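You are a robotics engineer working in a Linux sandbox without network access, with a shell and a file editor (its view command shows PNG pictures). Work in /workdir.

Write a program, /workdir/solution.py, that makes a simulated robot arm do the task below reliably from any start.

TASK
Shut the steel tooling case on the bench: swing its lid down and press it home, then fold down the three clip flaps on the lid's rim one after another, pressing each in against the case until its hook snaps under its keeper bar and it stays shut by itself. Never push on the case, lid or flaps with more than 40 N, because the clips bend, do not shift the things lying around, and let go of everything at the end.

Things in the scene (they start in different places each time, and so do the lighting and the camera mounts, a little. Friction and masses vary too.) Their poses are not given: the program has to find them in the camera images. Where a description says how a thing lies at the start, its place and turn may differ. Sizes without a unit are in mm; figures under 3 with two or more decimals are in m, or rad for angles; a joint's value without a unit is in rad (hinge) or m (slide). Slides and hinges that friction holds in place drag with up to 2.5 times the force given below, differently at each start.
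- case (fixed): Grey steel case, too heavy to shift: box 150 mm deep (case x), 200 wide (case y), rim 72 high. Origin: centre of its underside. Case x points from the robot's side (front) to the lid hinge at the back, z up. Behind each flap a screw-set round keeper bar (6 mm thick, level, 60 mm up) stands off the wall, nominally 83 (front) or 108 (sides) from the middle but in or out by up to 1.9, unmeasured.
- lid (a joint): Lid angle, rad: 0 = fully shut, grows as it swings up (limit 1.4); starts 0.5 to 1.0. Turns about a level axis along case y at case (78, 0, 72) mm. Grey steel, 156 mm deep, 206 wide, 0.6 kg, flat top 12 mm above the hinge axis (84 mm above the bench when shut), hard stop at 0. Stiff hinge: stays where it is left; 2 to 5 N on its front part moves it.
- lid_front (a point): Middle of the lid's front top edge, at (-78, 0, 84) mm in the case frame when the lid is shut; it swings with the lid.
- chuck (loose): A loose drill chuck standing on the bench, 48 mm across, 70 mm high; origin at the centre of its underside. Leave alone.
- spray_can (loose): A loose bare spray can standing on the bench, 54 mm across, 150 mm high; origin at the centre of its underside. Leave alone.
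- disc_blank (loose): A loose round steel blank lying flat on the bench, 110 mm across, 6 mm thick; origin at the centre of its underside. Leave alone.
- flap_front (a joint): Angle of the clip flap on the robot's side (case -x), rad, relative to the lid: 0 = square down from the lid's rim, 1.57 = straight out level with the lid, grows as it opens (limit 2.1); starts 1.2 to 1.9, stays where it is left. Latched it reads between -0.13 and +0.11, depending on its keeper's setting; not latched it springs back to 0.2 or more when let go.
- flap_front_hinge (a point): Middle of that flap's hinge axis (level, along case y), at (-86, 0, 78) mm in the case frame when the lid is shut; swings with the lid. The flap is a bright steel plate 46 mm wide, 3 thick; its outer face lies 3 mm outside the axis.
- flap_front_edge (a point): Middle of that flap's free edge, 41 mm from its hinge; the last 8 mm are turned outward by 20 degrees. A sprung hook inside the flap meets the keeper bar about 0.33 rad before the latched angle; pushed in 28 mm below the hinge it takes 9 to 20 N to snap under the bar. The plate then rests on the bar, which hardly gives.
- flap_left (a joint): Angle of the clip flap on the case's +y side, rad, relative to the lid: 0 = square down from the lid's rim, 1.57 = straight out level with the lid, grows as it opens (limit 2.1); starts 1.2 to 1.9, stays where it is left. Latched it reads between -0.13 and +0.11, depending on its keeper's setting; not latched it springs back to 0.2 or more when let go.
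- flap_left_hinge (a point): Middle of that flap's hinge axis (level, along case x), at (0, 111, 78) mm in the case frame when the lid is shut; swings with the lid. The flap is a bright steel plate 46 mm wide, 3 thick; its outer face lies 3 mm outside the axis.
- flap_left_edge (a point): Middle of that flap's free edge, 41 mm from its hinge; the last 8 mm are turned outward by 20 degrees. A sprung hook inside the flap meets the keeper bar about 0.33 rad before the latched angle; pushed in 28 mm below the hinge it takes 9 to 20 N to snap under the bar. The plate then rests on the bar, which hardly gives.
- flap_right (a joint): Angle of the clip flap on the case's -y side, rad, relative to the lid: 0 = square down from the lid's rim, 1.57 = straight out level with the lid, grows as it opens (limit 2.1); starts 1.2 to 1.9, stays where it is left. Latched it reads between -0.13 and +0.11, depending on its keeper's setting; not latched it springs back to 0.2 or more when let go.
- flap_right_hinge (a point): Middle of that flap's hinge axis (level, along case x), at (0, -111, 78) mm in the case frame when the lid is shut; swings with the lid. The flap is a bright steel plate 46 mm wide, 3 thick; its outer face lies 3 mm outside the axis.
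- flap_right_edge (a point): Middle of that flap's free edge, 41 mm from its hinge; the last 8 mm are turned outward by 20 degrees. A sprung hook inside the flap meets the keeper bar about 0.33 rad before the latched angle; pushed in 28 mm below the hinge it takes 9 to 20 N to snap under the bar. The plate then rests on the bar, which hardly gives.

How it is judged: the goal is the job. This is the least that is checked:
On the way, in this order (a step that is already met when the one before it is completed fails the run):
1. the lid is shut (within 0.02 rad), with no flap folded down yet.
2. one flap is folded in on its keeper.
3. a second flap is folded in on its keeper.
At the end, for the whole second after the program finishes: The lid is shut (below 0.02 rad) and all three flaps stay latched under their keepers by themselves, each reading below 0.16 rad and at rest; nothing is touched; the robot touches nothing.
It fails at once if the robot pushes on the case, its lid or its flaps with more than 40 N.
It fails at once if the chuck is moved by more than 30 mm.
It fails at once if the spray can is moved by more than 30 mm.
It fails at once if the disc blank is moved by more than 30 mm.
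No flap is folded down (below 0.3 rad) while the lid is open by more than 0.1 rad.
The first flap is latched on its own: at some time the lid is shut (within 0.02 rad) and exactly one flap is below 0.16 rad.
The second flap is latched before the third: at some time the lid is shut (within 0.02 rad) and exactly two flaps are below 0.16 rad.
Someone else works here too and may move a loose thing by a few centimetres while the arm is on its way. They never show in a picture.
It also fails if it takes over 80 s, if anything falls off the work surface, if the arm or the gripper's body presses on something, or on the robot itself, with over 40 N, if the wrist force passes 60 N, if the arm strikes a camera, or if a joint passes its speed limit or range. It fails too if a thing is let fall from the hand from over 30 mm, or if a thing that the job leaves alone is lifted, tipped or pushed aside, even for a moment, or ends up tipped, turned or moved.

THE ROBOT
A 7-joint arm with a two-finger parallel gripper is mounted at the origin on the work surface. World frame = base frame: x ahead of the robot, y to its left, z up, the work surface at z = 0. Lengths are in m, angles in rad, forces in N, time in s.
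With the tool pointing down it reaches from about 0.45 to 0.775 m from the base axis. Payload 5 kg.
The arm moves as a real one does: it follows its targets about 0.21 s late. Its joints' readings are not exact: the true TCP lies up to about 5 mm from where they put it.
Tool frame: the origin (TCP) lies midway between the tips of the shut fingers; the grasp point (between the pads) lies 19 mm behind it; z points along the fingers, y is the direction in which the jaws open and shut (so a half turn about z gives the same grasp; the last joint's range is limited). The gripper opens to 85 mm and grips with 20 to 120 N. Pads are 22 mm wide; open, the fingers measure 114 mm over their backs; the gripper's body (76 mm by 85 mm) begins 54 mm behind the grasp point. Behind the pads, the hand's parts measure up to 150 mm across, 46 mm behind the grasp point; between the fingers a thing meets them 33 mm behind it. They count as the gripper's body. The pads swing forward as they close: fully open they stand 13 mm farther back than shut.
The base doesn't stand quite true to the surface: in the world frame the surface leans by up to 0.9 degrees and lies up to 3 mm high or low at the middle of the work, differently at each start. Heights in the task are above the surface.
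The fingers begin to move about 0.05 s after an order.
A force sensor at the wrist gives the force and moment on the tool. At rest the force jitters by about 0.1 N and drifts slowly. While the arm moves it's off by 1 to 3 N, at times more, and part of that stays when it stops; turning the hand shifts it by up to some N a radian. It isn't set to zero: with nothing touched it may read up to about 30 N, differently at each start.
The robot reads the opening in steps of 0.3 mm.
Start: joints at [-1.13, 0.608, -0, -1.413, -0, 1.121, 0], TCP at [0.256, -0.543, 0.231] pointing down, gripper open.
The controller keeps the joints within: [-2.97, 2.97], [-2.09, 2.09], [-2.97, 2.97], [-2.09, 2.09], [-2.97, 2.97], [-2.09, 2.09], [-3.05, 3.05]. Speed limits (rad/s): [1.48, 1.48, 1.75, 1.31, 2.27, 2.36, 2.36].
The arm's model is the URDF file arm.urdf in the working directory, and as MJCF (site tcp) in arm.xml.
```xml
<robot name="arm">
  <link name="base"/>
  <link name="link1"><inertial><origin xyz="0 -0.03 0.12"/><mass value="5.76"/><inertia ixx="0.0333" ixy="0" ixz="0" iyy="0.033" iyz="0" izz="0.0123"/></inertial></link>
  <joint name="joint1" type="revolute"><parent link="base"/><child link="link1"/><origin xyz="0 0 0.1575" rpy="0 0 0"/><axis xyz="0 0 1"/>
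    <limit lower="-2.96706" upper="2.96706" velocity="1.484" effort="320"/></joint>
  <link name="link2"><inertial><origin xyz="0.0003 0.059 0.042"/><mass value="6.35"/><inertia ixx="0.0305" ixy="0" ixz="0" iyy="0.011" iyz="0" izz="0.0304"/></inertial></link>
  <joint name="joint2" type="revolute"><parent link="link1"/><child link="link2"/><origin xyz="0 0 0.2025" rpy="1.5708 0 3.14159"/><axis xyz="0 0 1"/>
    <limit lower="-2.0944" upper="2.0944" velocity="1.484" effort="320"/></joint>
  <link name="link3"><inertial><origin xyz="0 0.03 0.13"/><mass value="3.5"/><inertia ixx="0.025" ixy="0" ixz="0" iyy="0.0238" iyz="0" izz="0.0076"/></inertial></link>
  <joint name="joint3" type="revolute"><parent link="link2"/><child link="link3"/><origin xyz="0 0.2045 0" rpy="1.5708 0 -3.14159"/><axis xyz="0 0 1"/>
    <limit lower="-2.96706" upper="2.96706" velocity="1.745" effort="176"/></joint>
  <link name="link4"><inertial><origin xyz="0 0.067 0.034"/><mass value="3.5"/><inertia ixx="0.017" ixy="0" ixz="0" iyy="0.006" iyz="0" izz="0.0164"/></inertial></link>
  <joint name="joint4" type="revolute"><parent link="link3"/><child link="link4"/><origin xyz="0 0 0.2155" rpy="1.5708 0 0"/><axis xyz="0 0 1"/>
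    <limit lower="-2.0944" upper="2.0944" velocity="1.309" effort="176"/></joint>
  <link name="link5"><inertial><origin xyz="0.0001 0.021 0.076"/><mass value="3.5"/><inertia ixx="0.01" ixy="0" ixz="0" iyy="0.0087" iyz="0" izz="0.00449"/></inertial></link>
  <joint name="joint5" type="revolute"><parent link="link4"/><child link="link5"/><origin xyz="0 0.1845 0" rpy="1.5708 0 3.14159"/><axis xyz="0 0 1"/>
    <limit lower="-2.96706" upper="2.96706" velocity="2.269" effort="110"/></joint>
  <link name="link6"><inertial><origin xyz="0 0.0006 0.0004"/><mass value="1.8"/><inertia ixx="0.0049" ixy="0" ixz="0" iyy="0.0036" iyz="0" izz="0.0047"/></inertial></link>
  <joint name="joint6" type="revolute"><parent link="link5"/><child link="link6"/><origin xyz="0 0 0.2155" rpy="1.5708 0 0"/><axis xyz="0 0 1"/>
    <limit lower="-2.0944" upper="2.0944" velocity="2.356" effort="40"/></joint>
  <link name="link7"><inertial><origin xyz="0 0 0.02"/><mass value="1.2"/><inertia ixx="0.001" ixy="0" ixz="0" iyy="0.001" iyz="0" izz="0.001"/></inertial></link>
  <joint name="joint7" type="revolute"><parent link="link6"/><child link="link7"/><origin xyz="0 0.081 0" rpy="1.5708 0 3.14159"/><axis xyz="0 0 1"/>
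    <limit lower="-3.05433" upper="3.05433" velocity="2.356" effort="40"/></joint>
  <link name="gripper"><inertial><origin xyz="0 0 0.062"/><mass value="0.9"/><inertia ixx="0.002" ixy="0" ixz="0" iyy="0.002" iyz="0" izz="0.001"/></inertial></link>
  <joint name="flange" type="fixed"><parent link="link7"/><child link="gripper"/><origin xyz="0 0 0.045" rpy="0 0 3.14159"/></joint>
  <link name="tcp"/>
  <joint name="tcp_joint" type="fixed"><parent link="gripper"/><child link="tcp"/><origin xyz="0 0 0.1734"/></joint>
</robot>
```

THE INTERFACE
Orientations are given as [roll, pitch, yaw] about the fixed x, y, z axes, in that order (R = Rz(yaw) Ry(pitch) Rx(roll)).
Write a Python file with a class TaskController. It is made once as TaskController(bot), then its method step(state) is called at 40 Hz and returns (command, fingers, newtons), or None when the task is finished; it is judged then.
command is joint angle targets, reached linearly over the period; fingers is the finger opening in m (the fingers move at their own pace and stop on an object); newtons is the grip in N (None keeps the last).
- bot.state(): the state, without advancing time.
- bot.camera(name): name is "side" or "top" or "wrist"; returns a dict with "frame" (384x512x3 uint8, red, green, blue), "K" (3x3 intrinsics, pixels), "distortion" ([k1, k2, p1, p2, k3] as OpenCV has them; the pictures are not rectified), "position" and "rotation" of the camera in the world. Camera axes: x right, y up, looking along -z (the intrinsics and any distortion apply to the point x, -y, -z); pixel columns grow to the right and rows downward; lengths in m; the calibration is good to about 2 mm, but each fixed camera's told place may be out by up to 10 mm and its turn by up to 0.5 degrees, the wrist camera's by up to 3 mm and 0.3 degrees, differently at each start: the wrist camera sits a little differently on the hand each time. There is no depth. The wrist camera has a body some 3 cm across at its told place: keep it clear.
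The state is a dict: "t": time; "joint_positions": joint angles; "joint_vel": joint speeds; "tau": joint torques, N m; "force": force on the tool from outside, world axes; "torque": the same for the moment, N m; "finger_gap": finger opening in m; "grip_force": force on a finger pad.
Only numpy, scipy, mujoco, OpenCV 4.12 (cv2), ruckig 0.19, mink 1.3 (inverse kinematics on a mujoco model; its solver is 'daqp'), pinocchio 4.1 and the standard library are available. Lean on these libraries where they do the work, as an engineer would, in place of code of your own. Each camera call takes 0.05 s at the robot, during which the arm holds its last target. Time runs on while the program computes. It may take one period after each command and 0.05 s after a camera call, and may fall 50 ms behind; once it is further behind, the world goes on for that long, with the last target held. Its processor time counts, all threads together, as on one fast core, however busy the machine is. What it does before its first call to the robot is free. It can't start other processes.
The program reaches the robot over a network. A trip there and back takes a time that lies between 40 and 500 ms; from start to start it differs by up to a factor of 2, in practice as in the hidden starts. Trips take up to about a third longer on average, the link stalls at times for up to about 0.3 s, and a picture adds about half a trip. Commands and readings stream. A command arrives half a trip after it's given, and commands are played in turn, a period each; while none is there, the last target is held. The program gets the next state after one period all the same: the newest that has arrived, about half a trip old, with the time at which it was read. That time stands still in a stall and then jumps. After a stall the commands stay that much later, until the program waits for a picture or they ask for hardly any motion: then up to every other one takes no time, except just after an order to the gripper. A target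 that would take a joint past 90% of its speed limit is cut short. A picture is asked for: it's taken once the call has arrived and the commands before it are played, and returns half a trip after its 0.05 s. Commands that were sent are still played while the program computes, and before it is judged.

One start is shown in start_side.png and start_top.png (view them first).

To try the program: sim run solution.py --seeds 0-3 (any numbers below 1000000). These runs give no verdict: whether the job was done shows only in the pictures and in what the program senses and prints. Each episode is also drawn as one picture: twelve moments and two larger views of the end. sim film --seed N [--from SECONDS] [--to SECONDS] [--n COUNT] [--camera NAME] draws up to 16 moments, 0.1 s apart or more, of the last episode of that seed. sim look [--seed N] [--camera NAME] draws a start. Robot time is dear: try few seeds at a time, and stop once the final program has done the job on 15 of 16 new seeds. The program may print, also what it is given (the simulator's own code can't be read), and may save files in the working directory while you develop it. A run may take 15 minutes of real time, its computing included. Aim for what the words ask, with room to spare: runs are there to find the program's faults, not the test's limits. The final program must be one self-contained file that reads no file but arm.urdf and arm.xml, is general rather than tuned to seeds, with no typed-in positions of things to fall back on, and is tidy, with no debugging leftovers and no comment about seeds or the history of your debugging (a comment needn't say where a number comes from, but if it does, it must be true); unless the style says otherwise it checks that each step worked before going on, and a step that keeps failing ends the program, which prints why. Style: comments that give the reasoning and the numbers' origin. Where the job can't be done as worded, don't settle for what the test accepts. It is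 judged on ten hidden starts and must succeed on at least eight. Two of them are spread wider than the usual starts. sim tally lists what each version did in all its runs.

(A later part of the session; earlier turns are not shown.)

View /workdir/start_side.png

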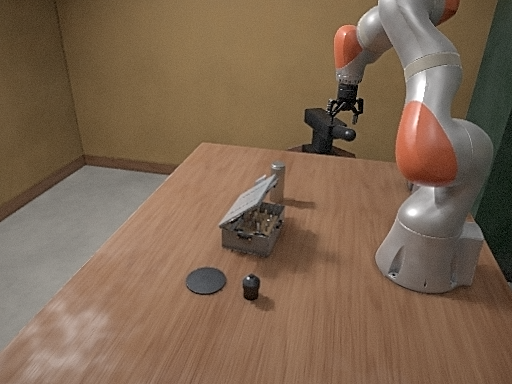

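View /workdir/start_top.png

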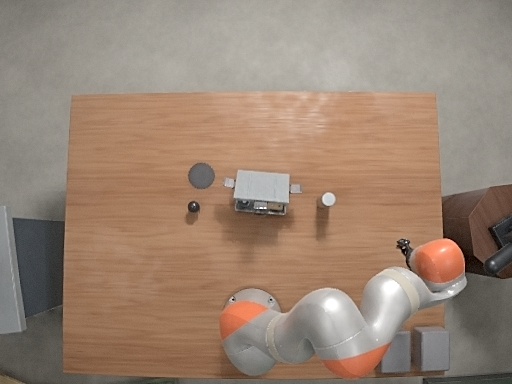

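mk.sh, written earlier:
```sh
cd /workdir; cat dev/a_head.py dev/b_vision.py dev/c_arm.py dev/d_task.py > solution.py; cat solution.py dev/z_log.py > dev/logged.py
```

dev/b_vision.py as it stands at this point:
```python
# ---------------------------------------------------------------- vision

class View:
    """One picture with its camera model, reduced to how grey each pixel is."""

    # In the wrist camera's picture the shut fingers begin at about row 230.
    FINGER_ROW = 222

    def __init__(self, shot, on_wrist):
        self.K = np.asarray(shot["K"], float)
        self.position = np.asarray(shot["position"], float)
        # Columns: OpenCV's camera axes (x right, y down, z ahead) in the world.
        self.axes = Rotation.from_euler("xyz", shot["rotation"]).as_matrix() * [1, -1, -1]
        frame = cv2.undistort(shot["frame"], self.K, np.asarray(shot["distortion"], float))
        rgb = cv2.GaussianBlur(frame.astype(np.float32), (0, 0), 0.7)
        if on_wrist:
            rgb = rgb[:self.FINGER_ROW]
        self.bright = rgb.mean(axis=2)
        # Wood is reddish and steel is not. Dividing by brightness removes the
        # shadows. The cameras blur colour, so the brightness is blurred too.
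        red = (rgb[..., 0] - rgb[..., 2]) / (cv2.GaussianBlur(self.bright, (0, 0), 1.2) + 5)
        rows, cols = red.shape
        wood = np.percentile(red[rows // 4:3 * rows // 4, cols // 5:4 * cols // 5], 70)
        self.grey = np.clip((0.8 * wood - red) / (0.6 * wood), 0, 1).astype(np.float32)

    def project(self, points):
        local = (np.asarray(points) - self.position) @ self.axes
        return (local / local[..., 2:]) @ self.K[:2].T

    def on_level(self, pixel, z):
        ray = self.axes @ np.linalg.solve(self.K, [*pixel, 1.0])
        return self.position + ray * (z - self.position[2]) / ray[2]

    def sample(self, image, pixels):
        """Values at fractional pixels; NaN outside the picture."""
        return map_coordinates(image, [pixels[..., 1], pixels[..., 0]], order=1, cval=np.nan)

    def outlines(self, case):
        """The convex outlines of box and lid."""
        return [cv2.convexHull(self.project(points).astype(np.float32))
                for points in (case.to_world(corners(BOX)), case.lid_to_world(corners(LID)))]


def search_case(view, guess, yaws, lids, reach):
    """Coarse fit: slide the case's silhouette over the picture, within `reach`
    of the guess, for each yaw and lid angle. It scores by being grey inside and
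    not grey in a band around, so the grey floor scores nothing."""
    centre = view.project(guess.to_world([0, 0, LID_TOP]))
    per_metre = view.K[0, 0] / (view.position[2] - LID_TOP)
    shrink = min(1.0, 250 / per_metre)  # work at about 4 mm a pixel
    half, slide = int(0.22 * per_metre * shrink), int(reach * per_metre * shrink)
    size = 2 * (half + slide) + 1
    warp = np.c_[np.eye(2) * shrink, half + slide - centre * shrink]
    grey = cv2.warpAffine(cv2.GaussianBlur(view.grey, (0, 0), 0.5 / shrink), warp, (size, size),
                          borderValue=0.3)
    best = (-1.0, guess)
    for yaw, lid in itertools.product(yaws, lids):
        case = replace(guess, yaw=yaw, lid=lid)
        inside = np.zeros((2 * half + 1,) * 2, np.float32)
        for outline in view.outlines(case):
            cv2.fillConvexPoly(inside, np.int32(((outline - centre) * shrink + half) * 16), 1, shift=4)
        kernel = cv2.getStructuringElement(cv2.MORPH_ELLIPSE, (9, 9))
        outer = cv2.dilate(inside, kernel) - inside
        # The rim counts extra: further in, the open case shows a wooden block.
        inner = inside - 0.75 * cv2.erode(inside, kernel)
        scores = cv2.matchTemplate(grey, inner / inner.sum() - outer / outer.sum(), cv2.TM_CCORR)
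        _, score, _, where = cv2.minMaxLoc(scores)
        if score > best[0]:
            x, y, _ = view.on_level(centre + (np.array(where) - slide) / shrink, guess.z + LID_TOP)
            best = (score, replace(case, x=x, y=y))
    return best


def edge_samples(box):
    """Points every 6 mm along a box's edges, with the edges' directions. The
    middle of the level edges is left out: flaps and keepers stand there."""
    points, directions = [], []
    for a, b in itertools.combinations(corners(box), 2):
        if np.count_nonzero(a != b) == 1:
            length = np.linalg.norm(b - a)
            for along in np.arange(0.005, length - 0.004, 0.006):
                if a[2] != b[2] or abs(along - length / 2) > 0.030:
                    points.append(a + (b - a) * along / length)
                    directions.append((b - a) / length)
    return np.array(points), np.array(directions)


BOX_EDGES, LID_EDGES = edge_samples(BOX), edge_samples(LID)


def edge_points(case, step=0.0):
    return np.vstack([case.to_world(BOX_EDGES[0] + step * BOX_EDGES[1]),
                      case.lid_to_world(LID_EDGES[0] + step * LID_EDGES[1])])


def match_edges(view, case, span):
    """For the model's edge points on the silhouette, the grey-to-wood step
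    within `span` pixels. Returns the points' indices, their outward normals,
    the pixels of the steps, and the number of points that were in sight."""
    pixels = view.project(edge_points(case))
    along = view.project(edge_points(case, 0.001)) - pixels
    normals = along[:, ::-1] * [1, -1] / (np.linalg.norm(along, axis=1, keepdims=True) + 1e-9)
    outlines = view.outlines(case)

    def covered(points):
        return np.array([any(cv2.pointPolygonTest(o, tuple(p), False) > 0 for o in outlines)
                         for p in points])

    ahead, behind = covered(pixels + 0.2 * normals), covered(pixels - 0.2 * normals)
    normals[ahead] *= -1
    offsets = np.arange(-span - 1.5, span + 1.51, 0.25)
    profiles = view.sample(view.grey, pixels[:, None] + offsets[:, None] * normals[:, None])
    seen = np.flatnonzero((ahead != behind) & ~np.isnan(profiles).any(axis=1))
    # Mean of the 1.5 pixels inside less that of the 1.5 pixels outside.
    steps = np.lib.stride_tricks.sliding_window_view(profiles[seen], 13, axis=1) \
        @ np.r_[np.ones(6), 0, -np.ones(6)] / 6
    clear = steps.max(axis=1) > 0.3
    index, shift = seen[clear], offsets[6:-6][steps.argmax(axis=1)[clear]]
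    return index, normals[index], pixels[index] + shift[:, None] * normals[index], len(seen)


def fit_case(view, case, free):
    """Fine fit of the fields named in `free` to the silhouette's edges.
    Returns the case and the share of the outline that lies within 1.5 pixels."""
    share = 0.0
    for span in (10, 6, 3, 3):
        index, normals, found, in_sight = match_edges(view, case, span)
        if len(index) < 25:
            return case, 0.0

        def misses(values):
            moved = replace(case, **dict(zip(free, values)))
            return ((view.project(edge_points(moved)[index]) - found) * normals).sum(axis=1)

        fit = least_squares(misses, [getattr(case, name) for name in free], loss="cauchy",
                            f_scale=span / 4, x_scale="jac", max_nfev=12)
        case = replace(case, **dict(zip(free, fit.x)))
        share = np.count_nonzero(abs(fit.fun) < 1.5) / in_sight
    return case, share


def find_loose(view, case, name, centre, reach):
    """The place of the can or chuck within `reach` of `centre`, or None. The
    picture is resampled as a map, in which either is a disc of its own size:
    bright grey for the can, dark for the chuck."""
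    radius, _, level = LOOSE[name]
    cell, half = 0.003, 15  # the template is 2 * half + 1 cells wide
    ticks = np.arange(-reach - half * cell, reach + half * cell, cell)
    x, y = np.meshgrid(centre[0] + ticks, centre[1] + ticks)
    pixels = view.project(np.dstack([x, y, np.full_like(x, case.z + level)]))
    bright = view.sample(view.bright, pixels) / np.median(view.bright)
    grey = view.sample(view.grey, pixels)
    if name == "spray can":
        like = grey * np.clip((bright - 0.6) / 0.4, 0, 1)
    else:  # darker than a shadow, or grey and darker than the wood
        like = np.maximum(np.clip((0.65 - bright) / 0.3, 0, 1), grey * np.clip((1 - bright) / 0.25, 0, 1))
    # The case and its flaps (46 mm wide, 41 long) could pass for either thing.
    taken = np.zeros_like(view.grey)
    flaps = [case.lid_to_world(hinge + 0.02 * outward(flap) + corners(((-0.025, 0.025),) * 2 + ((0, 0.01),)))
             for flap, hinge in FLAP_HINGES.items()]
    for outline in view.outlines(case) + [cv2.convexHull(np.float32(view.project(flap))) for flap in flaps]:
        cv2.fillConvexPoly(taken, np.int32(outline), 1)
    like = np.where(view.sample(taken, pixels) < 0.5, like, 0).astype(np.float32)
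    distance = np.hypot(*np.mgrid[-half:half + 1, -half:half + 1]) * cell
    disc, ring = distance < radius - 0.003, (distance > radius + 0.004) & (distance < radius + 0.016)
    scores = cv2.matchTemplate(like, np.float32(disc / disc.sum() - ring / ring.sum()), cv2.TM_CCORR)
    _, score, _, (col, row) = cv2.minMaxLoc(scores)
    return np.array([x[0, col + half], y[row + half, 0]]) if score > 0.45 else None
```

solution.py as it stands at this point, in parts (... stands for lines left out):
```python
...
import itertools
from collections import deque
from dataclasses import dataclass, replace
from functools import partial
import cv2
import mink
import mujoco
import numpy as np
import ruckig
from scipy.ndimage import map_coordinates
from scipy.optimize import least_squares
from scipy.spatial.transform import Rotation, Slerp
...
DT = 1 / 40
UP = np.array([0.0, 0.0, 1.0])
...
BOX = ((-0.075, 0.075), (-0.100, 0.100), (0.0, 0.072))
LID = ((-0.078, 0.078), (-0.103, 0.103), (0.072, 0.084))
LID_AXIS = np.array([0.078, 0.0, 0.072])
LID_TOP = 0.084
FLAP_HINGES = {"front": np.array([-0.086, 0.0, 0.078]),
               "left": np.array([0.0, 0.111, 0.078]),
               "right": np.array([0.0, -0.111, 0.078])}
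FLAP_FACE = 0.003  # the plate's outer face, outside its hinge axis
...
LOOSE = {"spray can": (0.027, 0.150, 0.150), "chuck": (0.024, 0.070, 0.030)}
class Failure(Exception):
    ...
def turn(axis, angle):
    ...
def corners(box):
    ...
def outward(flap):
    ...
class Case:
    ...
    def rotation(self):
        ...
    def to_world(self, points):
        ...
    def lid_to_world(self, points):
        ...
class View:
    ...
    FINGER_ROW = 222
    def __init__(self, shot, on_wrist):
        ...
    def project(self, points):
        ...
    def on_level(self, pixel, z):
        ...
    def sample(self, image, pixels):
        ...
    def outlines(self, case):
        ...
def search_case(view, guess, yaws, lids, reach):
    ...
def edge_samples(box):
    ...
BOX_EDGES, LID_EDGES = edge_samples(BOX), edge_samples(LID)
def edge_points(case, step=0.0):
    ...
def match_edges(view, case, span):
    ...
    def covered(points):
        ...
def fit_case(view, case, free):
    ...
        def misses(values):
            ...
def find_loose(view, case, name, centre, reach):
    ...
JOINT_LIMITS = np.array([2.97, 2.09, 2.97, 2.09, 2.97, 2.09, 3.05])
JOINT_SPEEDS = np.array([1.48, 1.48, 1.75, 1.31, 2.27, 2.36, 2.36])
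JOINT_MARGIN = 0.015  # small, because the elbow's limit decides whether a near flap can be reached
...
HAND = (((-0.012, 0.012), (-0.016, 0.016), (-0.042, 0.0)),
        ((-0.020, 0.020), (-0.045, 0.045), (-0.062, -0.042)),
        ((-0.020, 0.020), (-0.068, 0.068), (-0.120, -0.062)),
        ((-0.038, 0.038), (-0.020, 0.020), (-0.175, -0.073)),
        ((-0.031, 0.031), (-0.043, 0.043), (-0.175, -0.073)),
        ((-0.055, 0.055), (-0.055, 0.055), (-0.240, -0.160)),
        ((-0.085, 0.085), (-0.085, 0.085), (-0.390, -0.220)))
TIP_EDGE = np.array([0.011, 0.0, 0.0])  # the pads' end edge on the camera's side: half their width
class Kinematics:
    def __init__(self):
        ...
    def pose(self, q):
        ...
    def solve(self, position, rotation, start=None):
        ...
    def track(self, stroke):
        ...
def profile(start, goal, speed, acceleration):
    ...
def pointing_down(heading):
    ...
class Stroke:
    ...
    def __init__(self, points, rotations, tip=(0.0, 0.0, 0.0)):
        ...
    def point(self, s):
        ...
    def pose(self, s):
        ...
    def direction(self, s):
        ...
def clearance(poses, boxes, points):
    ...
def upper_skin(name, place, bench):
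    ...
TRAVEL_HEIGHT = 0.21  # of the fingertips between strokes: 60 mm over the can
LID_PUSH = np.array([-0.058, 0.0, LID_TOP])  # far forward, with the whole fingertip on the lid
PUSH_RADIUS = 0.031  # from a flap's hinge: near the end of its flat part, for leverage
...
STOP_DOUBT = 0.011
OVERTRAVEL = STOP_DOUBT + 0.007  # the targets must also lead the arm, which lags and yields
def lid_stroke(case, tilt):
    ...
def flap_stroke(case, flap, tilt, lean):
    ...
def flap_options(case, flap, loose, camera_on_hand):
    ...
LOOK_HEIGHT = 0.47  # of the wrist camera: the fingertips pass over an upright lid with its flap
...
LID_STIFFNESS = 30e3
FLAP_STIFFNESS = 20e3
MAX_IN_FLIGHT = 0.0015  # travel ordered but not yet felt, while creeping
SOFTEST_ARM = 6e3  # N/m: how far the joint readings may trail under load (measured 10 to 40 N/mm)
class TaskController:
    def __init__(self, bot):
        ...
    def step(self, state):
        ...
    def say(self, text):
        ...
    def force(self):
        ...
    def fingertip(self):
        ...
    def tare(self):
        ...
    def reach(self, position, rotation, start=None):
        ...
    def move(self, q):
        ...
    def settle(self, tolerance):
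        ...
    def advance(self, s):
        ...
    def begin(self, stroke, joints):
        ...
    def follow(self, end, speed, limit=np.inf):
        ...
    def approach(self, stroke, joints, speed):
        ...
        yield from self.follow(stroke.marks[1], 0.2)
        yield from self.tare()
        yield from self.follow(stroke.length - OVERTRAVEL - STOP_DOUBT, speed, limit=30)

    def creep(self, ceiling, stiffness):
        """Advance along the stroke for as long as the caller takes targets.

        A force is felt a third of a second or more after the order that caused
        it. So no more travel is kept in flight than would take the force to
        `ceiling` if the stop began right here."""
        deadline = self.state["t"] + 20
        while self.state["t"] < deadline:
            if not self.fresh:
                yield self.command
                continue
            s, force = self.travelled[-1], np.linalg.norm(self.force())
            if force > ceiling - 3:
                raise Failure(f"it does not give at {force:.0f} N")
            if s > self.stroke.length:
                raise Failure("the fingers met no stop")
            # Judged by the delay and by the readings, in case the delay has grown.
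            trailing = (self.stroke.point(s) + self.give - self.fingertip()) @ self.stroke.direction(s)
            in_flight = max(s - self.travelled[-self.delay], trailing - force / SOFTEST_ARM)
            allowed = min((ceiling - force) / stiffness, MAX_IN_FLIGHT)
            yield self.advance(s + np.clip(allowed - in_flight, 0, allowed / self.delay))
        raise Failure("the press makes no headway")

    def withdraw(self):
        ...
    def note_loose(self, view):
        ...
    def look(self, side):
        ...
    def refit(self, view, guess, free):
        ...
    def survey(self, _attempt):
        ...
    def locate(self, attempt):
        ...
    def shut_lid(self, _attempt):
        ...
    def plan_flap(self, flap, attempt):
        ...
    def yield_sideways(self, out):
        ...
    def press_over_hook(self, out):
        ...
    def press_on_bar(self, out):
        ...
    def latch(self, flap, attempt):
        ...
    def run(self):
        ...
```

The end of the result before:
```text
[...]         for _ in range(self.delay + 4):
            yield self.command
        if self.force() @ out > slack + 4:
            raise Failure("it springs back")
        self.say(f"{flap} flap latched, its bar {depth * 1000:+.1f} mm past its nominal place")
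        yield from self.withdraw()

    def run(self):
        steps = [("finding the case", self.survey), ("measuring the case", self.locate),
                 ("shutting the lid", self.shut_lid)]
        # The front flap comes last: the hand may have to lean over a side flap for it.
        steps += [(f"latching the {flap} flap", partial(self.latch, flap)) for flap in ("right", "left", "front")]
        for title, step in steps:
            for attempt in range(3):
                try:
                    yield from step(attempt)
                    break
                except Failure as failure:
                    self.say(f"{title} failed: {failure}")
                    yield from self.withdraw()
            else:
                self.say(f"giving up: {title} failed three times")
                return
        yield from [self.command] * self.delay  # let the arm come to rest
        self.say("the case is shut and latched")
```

```bash
cd /workdir; sed -i 's/A force is felt a third of a second or more after/A force is felt about a third of a second after/' dev/d_task.py; sh dev/mk.sh; sim run solution.py --seeds 100-107 > dev/out1.txt; grep -v "lid 0.00" dev/out1.txt | cut -c1-130
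```

```text
seed 100: ran (63.31 s)
  peaks (forces smoothed over 0.04 s; joint_speed as a share of its limit): {'wrist_N': 21.75, 'joint_speed': 0.7}
  printed:
      2.8 s  case at (0.4906, 0.1181), turned -32.0 deg, lid 0.69 rad; 94% of its outline fits
     12.8 s  lid pressed home, -0.1 mm from its nominal height
     15.5 s  right flap: hand tilted 8 and leaning -15 deg, 21 mm from the loose things
     23.5 s  right flap: hook passed at 12 N
     25.6 s  right flap latched, its bar +0.6 mm past its nominal place
     30.2 s  left flap: hand tilted 17 and leaning 0 deg, 60 mm from the loose things
     39.5 s  left flap: hook passed at 17 N
     42.1 s  left flap latched, its bar +4.8 mm past its nominal place
     47.3 s  front flap: hand tilted 17 and leaning 15 deg, 165 mm from the loose things
     56.6 s  front flap: hook passed at 15 N
     58.8 s  front flap latched, its bar +7.7 mm past its nominal place
     61.9 s  the case is shut and latched
seed 101: ran (61.03 s)
  peaks (forces smoothed over 0.04 s; joint_speed as a share of its limit): {'wrist_N': 21.24, 'joint_speed': 0.7}
  printed:
      2.3 s  case at (0.5823, -0.0334), turned 4.0 deg, lid 0.97 rad; 92% of its outline fits
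     12.6 s  lid pressed home, -0.5 mm from its nominal height
     14.9 s  right flap: hand tilted 17 and leaning 0 deg, 33 mm from the loose things
     21.1 s  right flap: hook passed at 12 N
     23.5 s  right flap latched, its bar -4.2 mm past its nominal place
     28.7 s  left flap: hand tilted 17 and leaning 0 deg, 61 mm from the loose things
     39.4 s  left flap: hook passed at 15 N
     42.3 s  left flap latched, its bar +6.0 mm past its nominal place
     47.6 s  front flap: hand tilted 8 and leaning 0 deg, 168 mm from the loose things
     54.7 s  front flap: hook passed at 13 N
     56.6 s  front flap latched, its bar +1.2 mm past its nominal place
     59.7 s  the case is shut and latched
seed 102: ran (62.58 s, 0.05 s of it while the program computed)
  peaks (forces smoothed over 0.04 s; joint_speed as a share of its limit): {'wrist_N': 22.41, 'joint_speed': 0.7}
  printed:
      2.3 s  case at (0.5165, -0.0608), turned -13.4 deg, lid 0.73 rad; 51% of its outline fits
     13.1 s  lid pressed home, -1.7 mm from its nominal height
     15.5 s  right flap: hand tilted 17 and leaning 0 deg, 35 mm from the loose things
     23.2 s  right flap: hook passed at 11 N
     25.4 s  right flap latched, its bar -0.4 mm past its nominal place
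     31.0 s  left flap: hand tilted 17 and leaning 0 deg, 53 mm from the loose things
     40.1 s  left flap: hook passed at 15 N
     42.7 s  left flap latched, its bar +6.0 mm past its nominal place
     48.3 s  front flap: hand tilted 17 and leaning 50 deg, 66 mm from the loose things
     55.9 s  front flap: hook passed at 12 N
     57.8 s  front flap latched, its bar +2.3 mm past its nominal place
     61.2 s  the case is shut and latched
seed 103: ran (64.35 s)
  peaks (forces smoothed over 0.04 s; joint_speed as a share of its limit): {'wrist_N': 21.63, 'joint_speed': 0.7}
  printed:
      2.4 s  case at (0.6073, -0.1311), turned -6.7 deg, lid 0.47 rad; 82% of its outline fits
     13.1 s  lid pressed home, -1.3 mm from its nominal height
     15.5 s  right flap: hand tilted 17 and leaning 0 deg, 39 mm from the loose things
     23.8 s  right flap: hook passed at 15 N
     26.2 s  right flap latched, its bar +4.0 mm past its nominal place
     31.4 s  left flap: hand tilted 17 and leaning 0 deg, 54 mm from the loose things
     39.6 s  left flap: hook passed at 15 N
     41.9 s  left flap latched, its bar +2.8 mm past its nominal place
     47.2 s  front flap: hand tilted 17 and leaning -15 deg, 148 mm from the loose things
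     57.2 s  front flap: hook passed at 14 N
     59.8 s  front flap latched, its bar +6.1 mm past its nominal place
     62.9 s  the case is shut and latched
seed 104: ran (57.28 s)
  peaks (forces smoothed over 0.04 s; joint_speed as a share of its limit): {'wrist_N': 22.23, 'joint_speed': 0.7}
  printed:
      2.5 s  case at (0.5496, 0.0307), turned -28.6 deg, lid 0.87 rad; 98% of its outline fits
     11.8 s  lid pressed home, +0.2 mm from its nominal height
     14.3 s  right flap: hand tilted 17 and leaning 0 deg, 34 mm from the loose things
     22.1 s  right flap: hook passed at 14 N
     24.0 s  right flap latched, its bar +0.6 mm past its nominal place
     28.4 s  left flap: hand tilted 17 and leaning 0 deg, 60 mm from the loose things
     36.1 s  left flap: hook passed at 15 N
     38.4 s  left flap latched, its bar +1.2 mm past its nominal place
     43.5 s  front flap: hand tilted 17 and leaning 15 deg, 152 mm from the loose things
     50.6 s  front flap: hook passed at 15 N
     52.5 s  front flap latched, its bar +3.2 mm past its nominal place
     55.9 s  the case is shut and latched
seed 105: ran (62.04 s)
  peaks (forces smoothed over 0.04 s; joint_speed as a share of its limit): {'wrist_N': 18.88, 'joint_speed': 0.7}
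  printed:
      2.5 s  case at (0.6119, 0.0309), turned -2.9 deg, lid 0.68 rad; 53% of its outline fits
     12.8 s  lid pressed home, +2.9 mm from its nominal height
     15.3 s  right flap: hand tilted 12 and leaning 0 deg, 31 mm from the loose things
     23.3 s  right flap: hook passed at 14 N
     25.4 s  right flap latched, its bar +0.1 mm past its nominal place
     30.3 s  left flap: hand tilted 17 and leaning 0 deg, 64 mm from the loose things
     38.6 s  left flap: hook passed at 16 N
     40.8 s  left flap latched, its bar +3.2 mm past its nominal place
     46.1 s  front flap: hand tilted 17 and leaning 15 deg, 160 mm from the loose things
     54.1 s  front flap: hook passed at 11 N
     56.5 s  front flap latched, its bar +0.5 mm past its nominal place
     60.7 s  the case is shut and latched
seed 106: ran (59.98 s)
  peaks (forces smoothed over 0.04 s; joint_speed as a share of its limit): {'wrist_N': 22.15, 'joint_speed': 0.7}
  printed:
      2.5 s  case at (0.5585, -0.0000), turned -3.7 deg, lid 0.93 rad; 87% of its outline fits
     12.5 s  lid pressed home, +0.7 mm from its nominal height
     14.9 s  right flap: hand tilted 17 and leaning 0 deg, 35 mm from the loose things
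     21.8 s  right flap: hook passed at 11 N
     23.9 s  right flap latched, its bar -2.6 mm past its nominal place
     29.3 s  left flap: hand tilted 17 and leaning 0 deg, 59 mm from the loose things
     38.4 s  left flap: hook passed at 15 N
     40.8 s  left flap latched, its bar +7.1 mm past its nominal place
     46.4 s  front flap: hand tilted 17 and leaning 40 deg, 105 mm from the loose things
     54.3 s  front flap: hook passed at 14 N
     56.1 s  front flap latched, its bar +4.4 mm past its nominal place
     58.6 s  the case is shut and latched
seed 107: ran (58.64 s)
  peaks (forces smoothed over 0.04 s; joint_speed as a share of its limit): {'wrist_N': 20.56, 'joint_speed': 0.7}
  printed:
      2.3 s  case at (0.5744, 0.0361), turned 36.1 deg, lid 0.63 rad; 95% of its outline fits
     12.8 s  lid pressed home, -0.1 mm from its nominal height
     15.1 s  right flap: hand tilted 17 and leaning -15 deg, 27 mm from the loose things
     21.9 s  right flap: hook passed at 11 N
     23.9 s  right flap latched, its bar -2.1 mm past its nominal place
     29.2 s  left flap: hand tilted 17 and leaning 0 deg, 60 mm from the loose things
     37.6 s  left flap: hook passed at 16 N
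     39.8 s  left flap latched, its bar +2.9 mm past its nominal place
     44.9 s  front flap: hand tilted 17 and leaning 0 deg, 150 mm from the loose things
     52.2 s  front flap: hook passed at 11 N
     54.1 s  front flap latched, its bar -0.4 mm past its nominal place
     57.3 s  the case is shut and latched
seed 100 drawn, picture: /workdir/pics/film_18_100.png
seed 101 drawn, picture: /workdir/pics/film_18_101.png
seed 102 drawn, picture: /workdir/pics/film_18_102.png
seed 103 drawn, picture: /workdir/pics/film_18_103.png
seed 104 drawn, picture: /workdir/pics/film_18_104.png
seed 105 drawn, picture: /workdir/pics/film_18_105.png
seed 106 drawn, picture: /workdir/pics/film_18_106.png
seed 107 drawn, picture: /workdir/pics/film_18_107.png
8 run
```

```bash
cd /workdir; grep "fits" dev/out1.txt | grep -o "[0-9]*% of" | tr -d '%of\n'; echo
cat > dev/ends.py <<'E'
import sys,cv2,numpy as np
t=[]
for f in sys.argv[1:]:
    im=cv2.imread(f); a=cv2.resize(im[450:675,900:1200][50:,40:220],None,fx=1.7,fy=1.7,interpolation=cv2.INTER_CUBIC); b=im[675:675+a.shape[0],:600]
    x=np.hstack([a,b]); cv2.putText(x,f[-7:-4],(5,20),0,.7,(255,255,255),2); t.append(x)
cv2.imwrite('m1.png',np.vstack([np.hstack(t[i:i+2]) for i in range(0,len(t),2)]))
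E
python dev/ends.py pics/film_18_10*.png
(cat dev/logged.py; cat <<'E'
class TaskController(TaskController):
    def run(self):
        try:
            yield from self.survey(0); yield from self.locate(0)
        except Failure as f: self.say(str(f))
E
) > dev/lookonly.py; mkdir -p data/old; mv data/run* data/old; sim run dev/lookonly.py --seeds 102 | grep -e case -e data;  sim run dev/lookonly.py --seeds 105 | grep -e case -e data; python dev/ov.py data/run*; python -c "
import cv2; im=cv2.imread('m.png')[:,:810]; cv2.imwrite('m.png',cv2.resize(im,None,fx=2.3,fy=2.3,interpolation=cv2.INTER_CUBIC))"
```

View /workdir/m1.png

View /workdir/m.png

```text
94 100 100 100 92 97 89 100 51 99 100 100 82 98 100 100 98 99 99 100 53 100 100 100 87 66 100 96 95 100 100 100 
      2.3 s  case at (0.5165, -0.0608), turned -13.4 deg, lid 0.73 rad; 51% of its outline fits
    data/run_0.3511.pkl
      2.5 s  case at (0.6119, 0.0309), turned -2.9 deg, lid 0.68 rad; 53% of its outline fits
    data/run_0.3602.pkl
0.3511 1 {'spray can': [22.0, -266.0], 'chuck': [-56.0, 245.0]}
0.3602 1 {'spray can': [3.0, -249.0], 'chuck': [-70.0, 246.0]}
```

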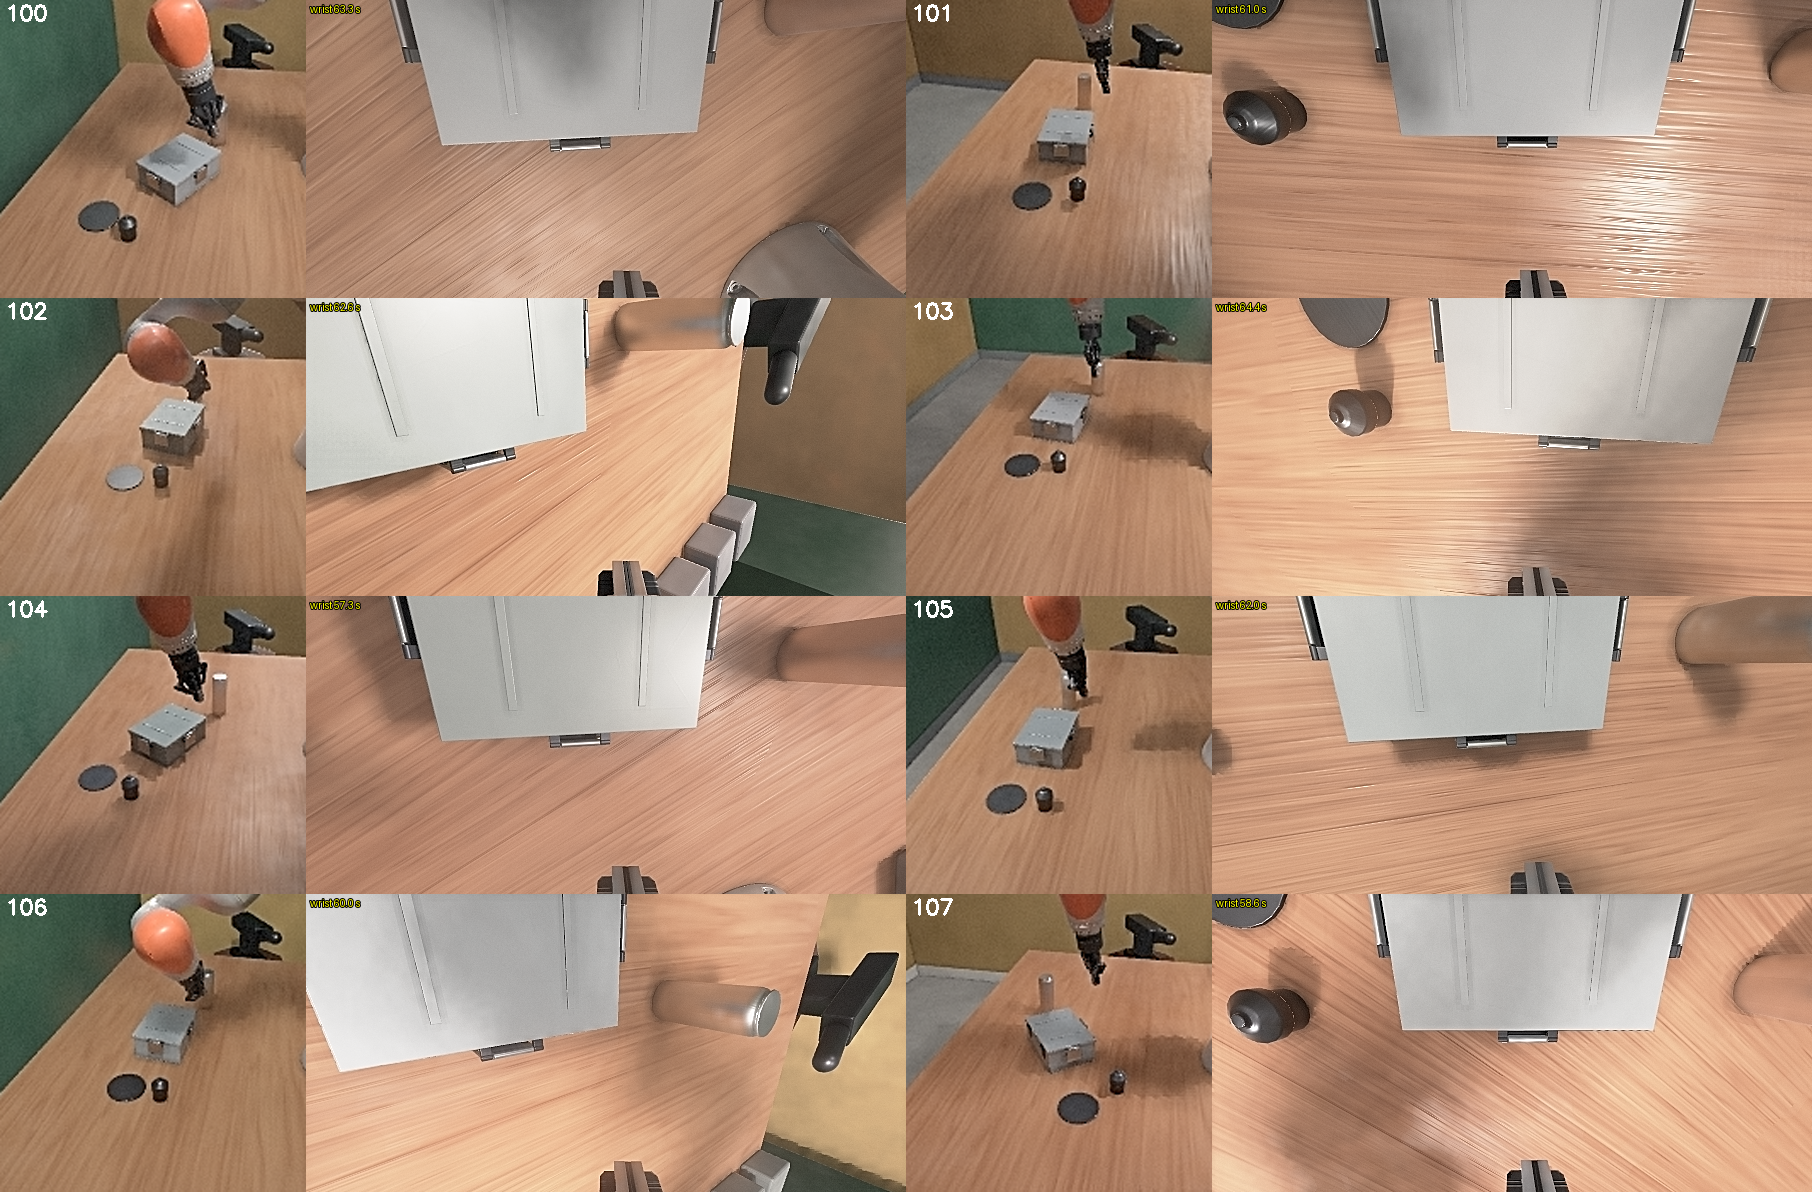

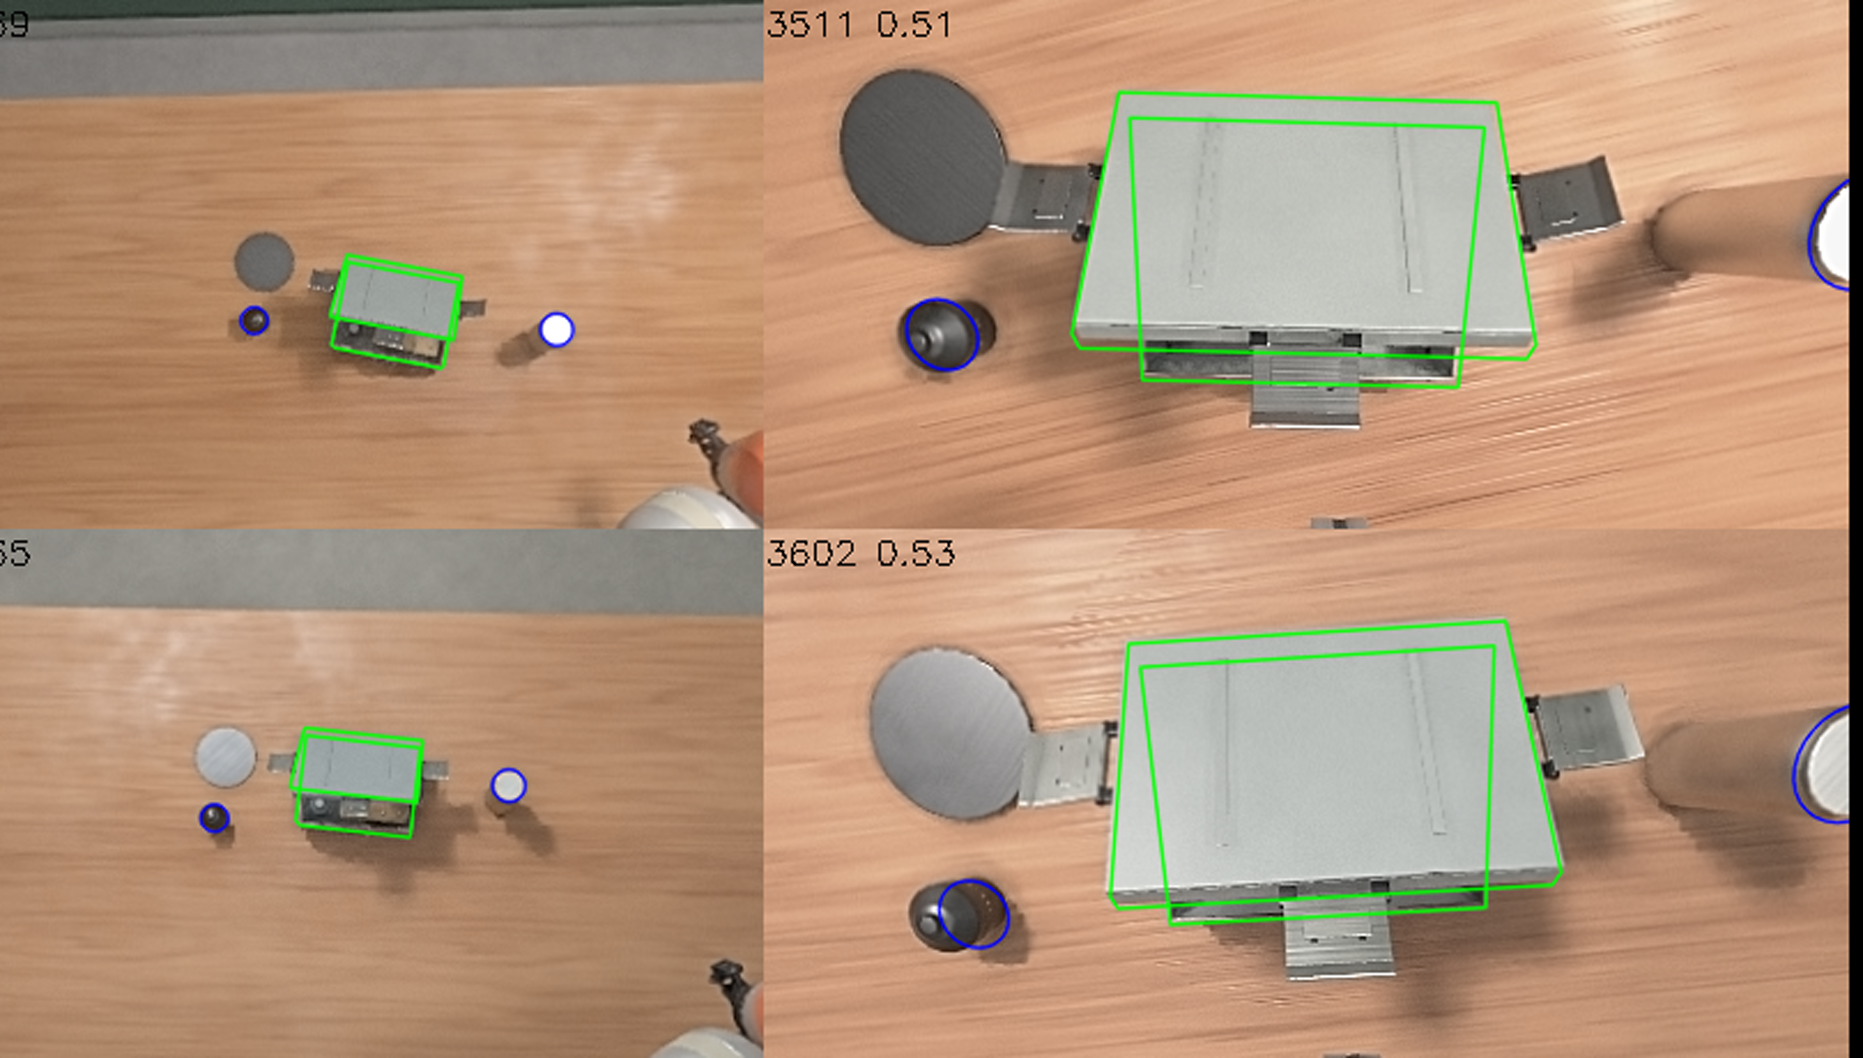

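```bash
cd /workdir; sed -i 's/lies within 1.5 pixels."""/lies within 3 pixels,\n    which is about as far as the colour blur shifts an edge."""/; s/abs(fit.fun) < 1.5/abs(fit.fun) < 3/; s/for span in (10, 6, 3, 3)/for span in (10, 6, 4, 4)/' dev/b_vision.py; sed -i 's/which is about as far as the colour blur shifts an edge/which allows for the colour blur shifting the edges/' dev/b_vision.py; sh dev/mk.sh
cat > dev/t3.py <<'E'
import sys,pickle,glob; sys.path.insert(0,'.')
from solution import *
for fn in glob.glob('data/run*')+glob.glob('data/old/run*'):
    log,pics,said,_=pickle.load(open(fn,'rb')); o=[]
    for k,(n,c,t,case) in enumerate(pics[2:6]):
        v=View(c,True); g=Case(*case); free=('x','y','yaw','lid')[:4 if k==0 else 3]
        if k==0: g=search_case(v,g,g.yaw+np.radians([-8,-4,0,4,8]),[.5,.65,.8,.95,1.1],.05)[1]
        f,sh=fit_case(v,g,free); o.append('%.2f'%sh)
        if k==1:
            w,s2=fit_case(v,replace(f,x=f.x+.03,y=f.y+.03),free); o.append('(off %.0fmm: %.2f)'%(1e3*np.hypot(w.x-f.x,w.y-f.y),s2))
    print(fn[-10:-4],*o)
E
python dev/t3.py
```

```text
0.3511 0.82
0.3602 0.67
0.3601 0.99 1.00 (off 42mm: 0.00) 0.99 1.00
0.3617 0.96 1.00 (off 42mm: 0.00) 1.00 1.00
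0.3513 0.99 0.95 (off 42mm: 0.00) 0.99 1.00
0.3491 1.00 1.00 (off 42mm: 0.00) 1.00 1.00
0.3406 0.99 0.96 (off 42mm: 0.00) 1.00 1.00
0.3945 0.99 1.00 (off 42mm: 0.00) 1.00 1.00
0.3558 0.99 1.00 (off 42mm: 0.00) 0.99 1.00
0.3226 0.95 1.00 (off 42mm: 0.00) 1.00 1.00
```

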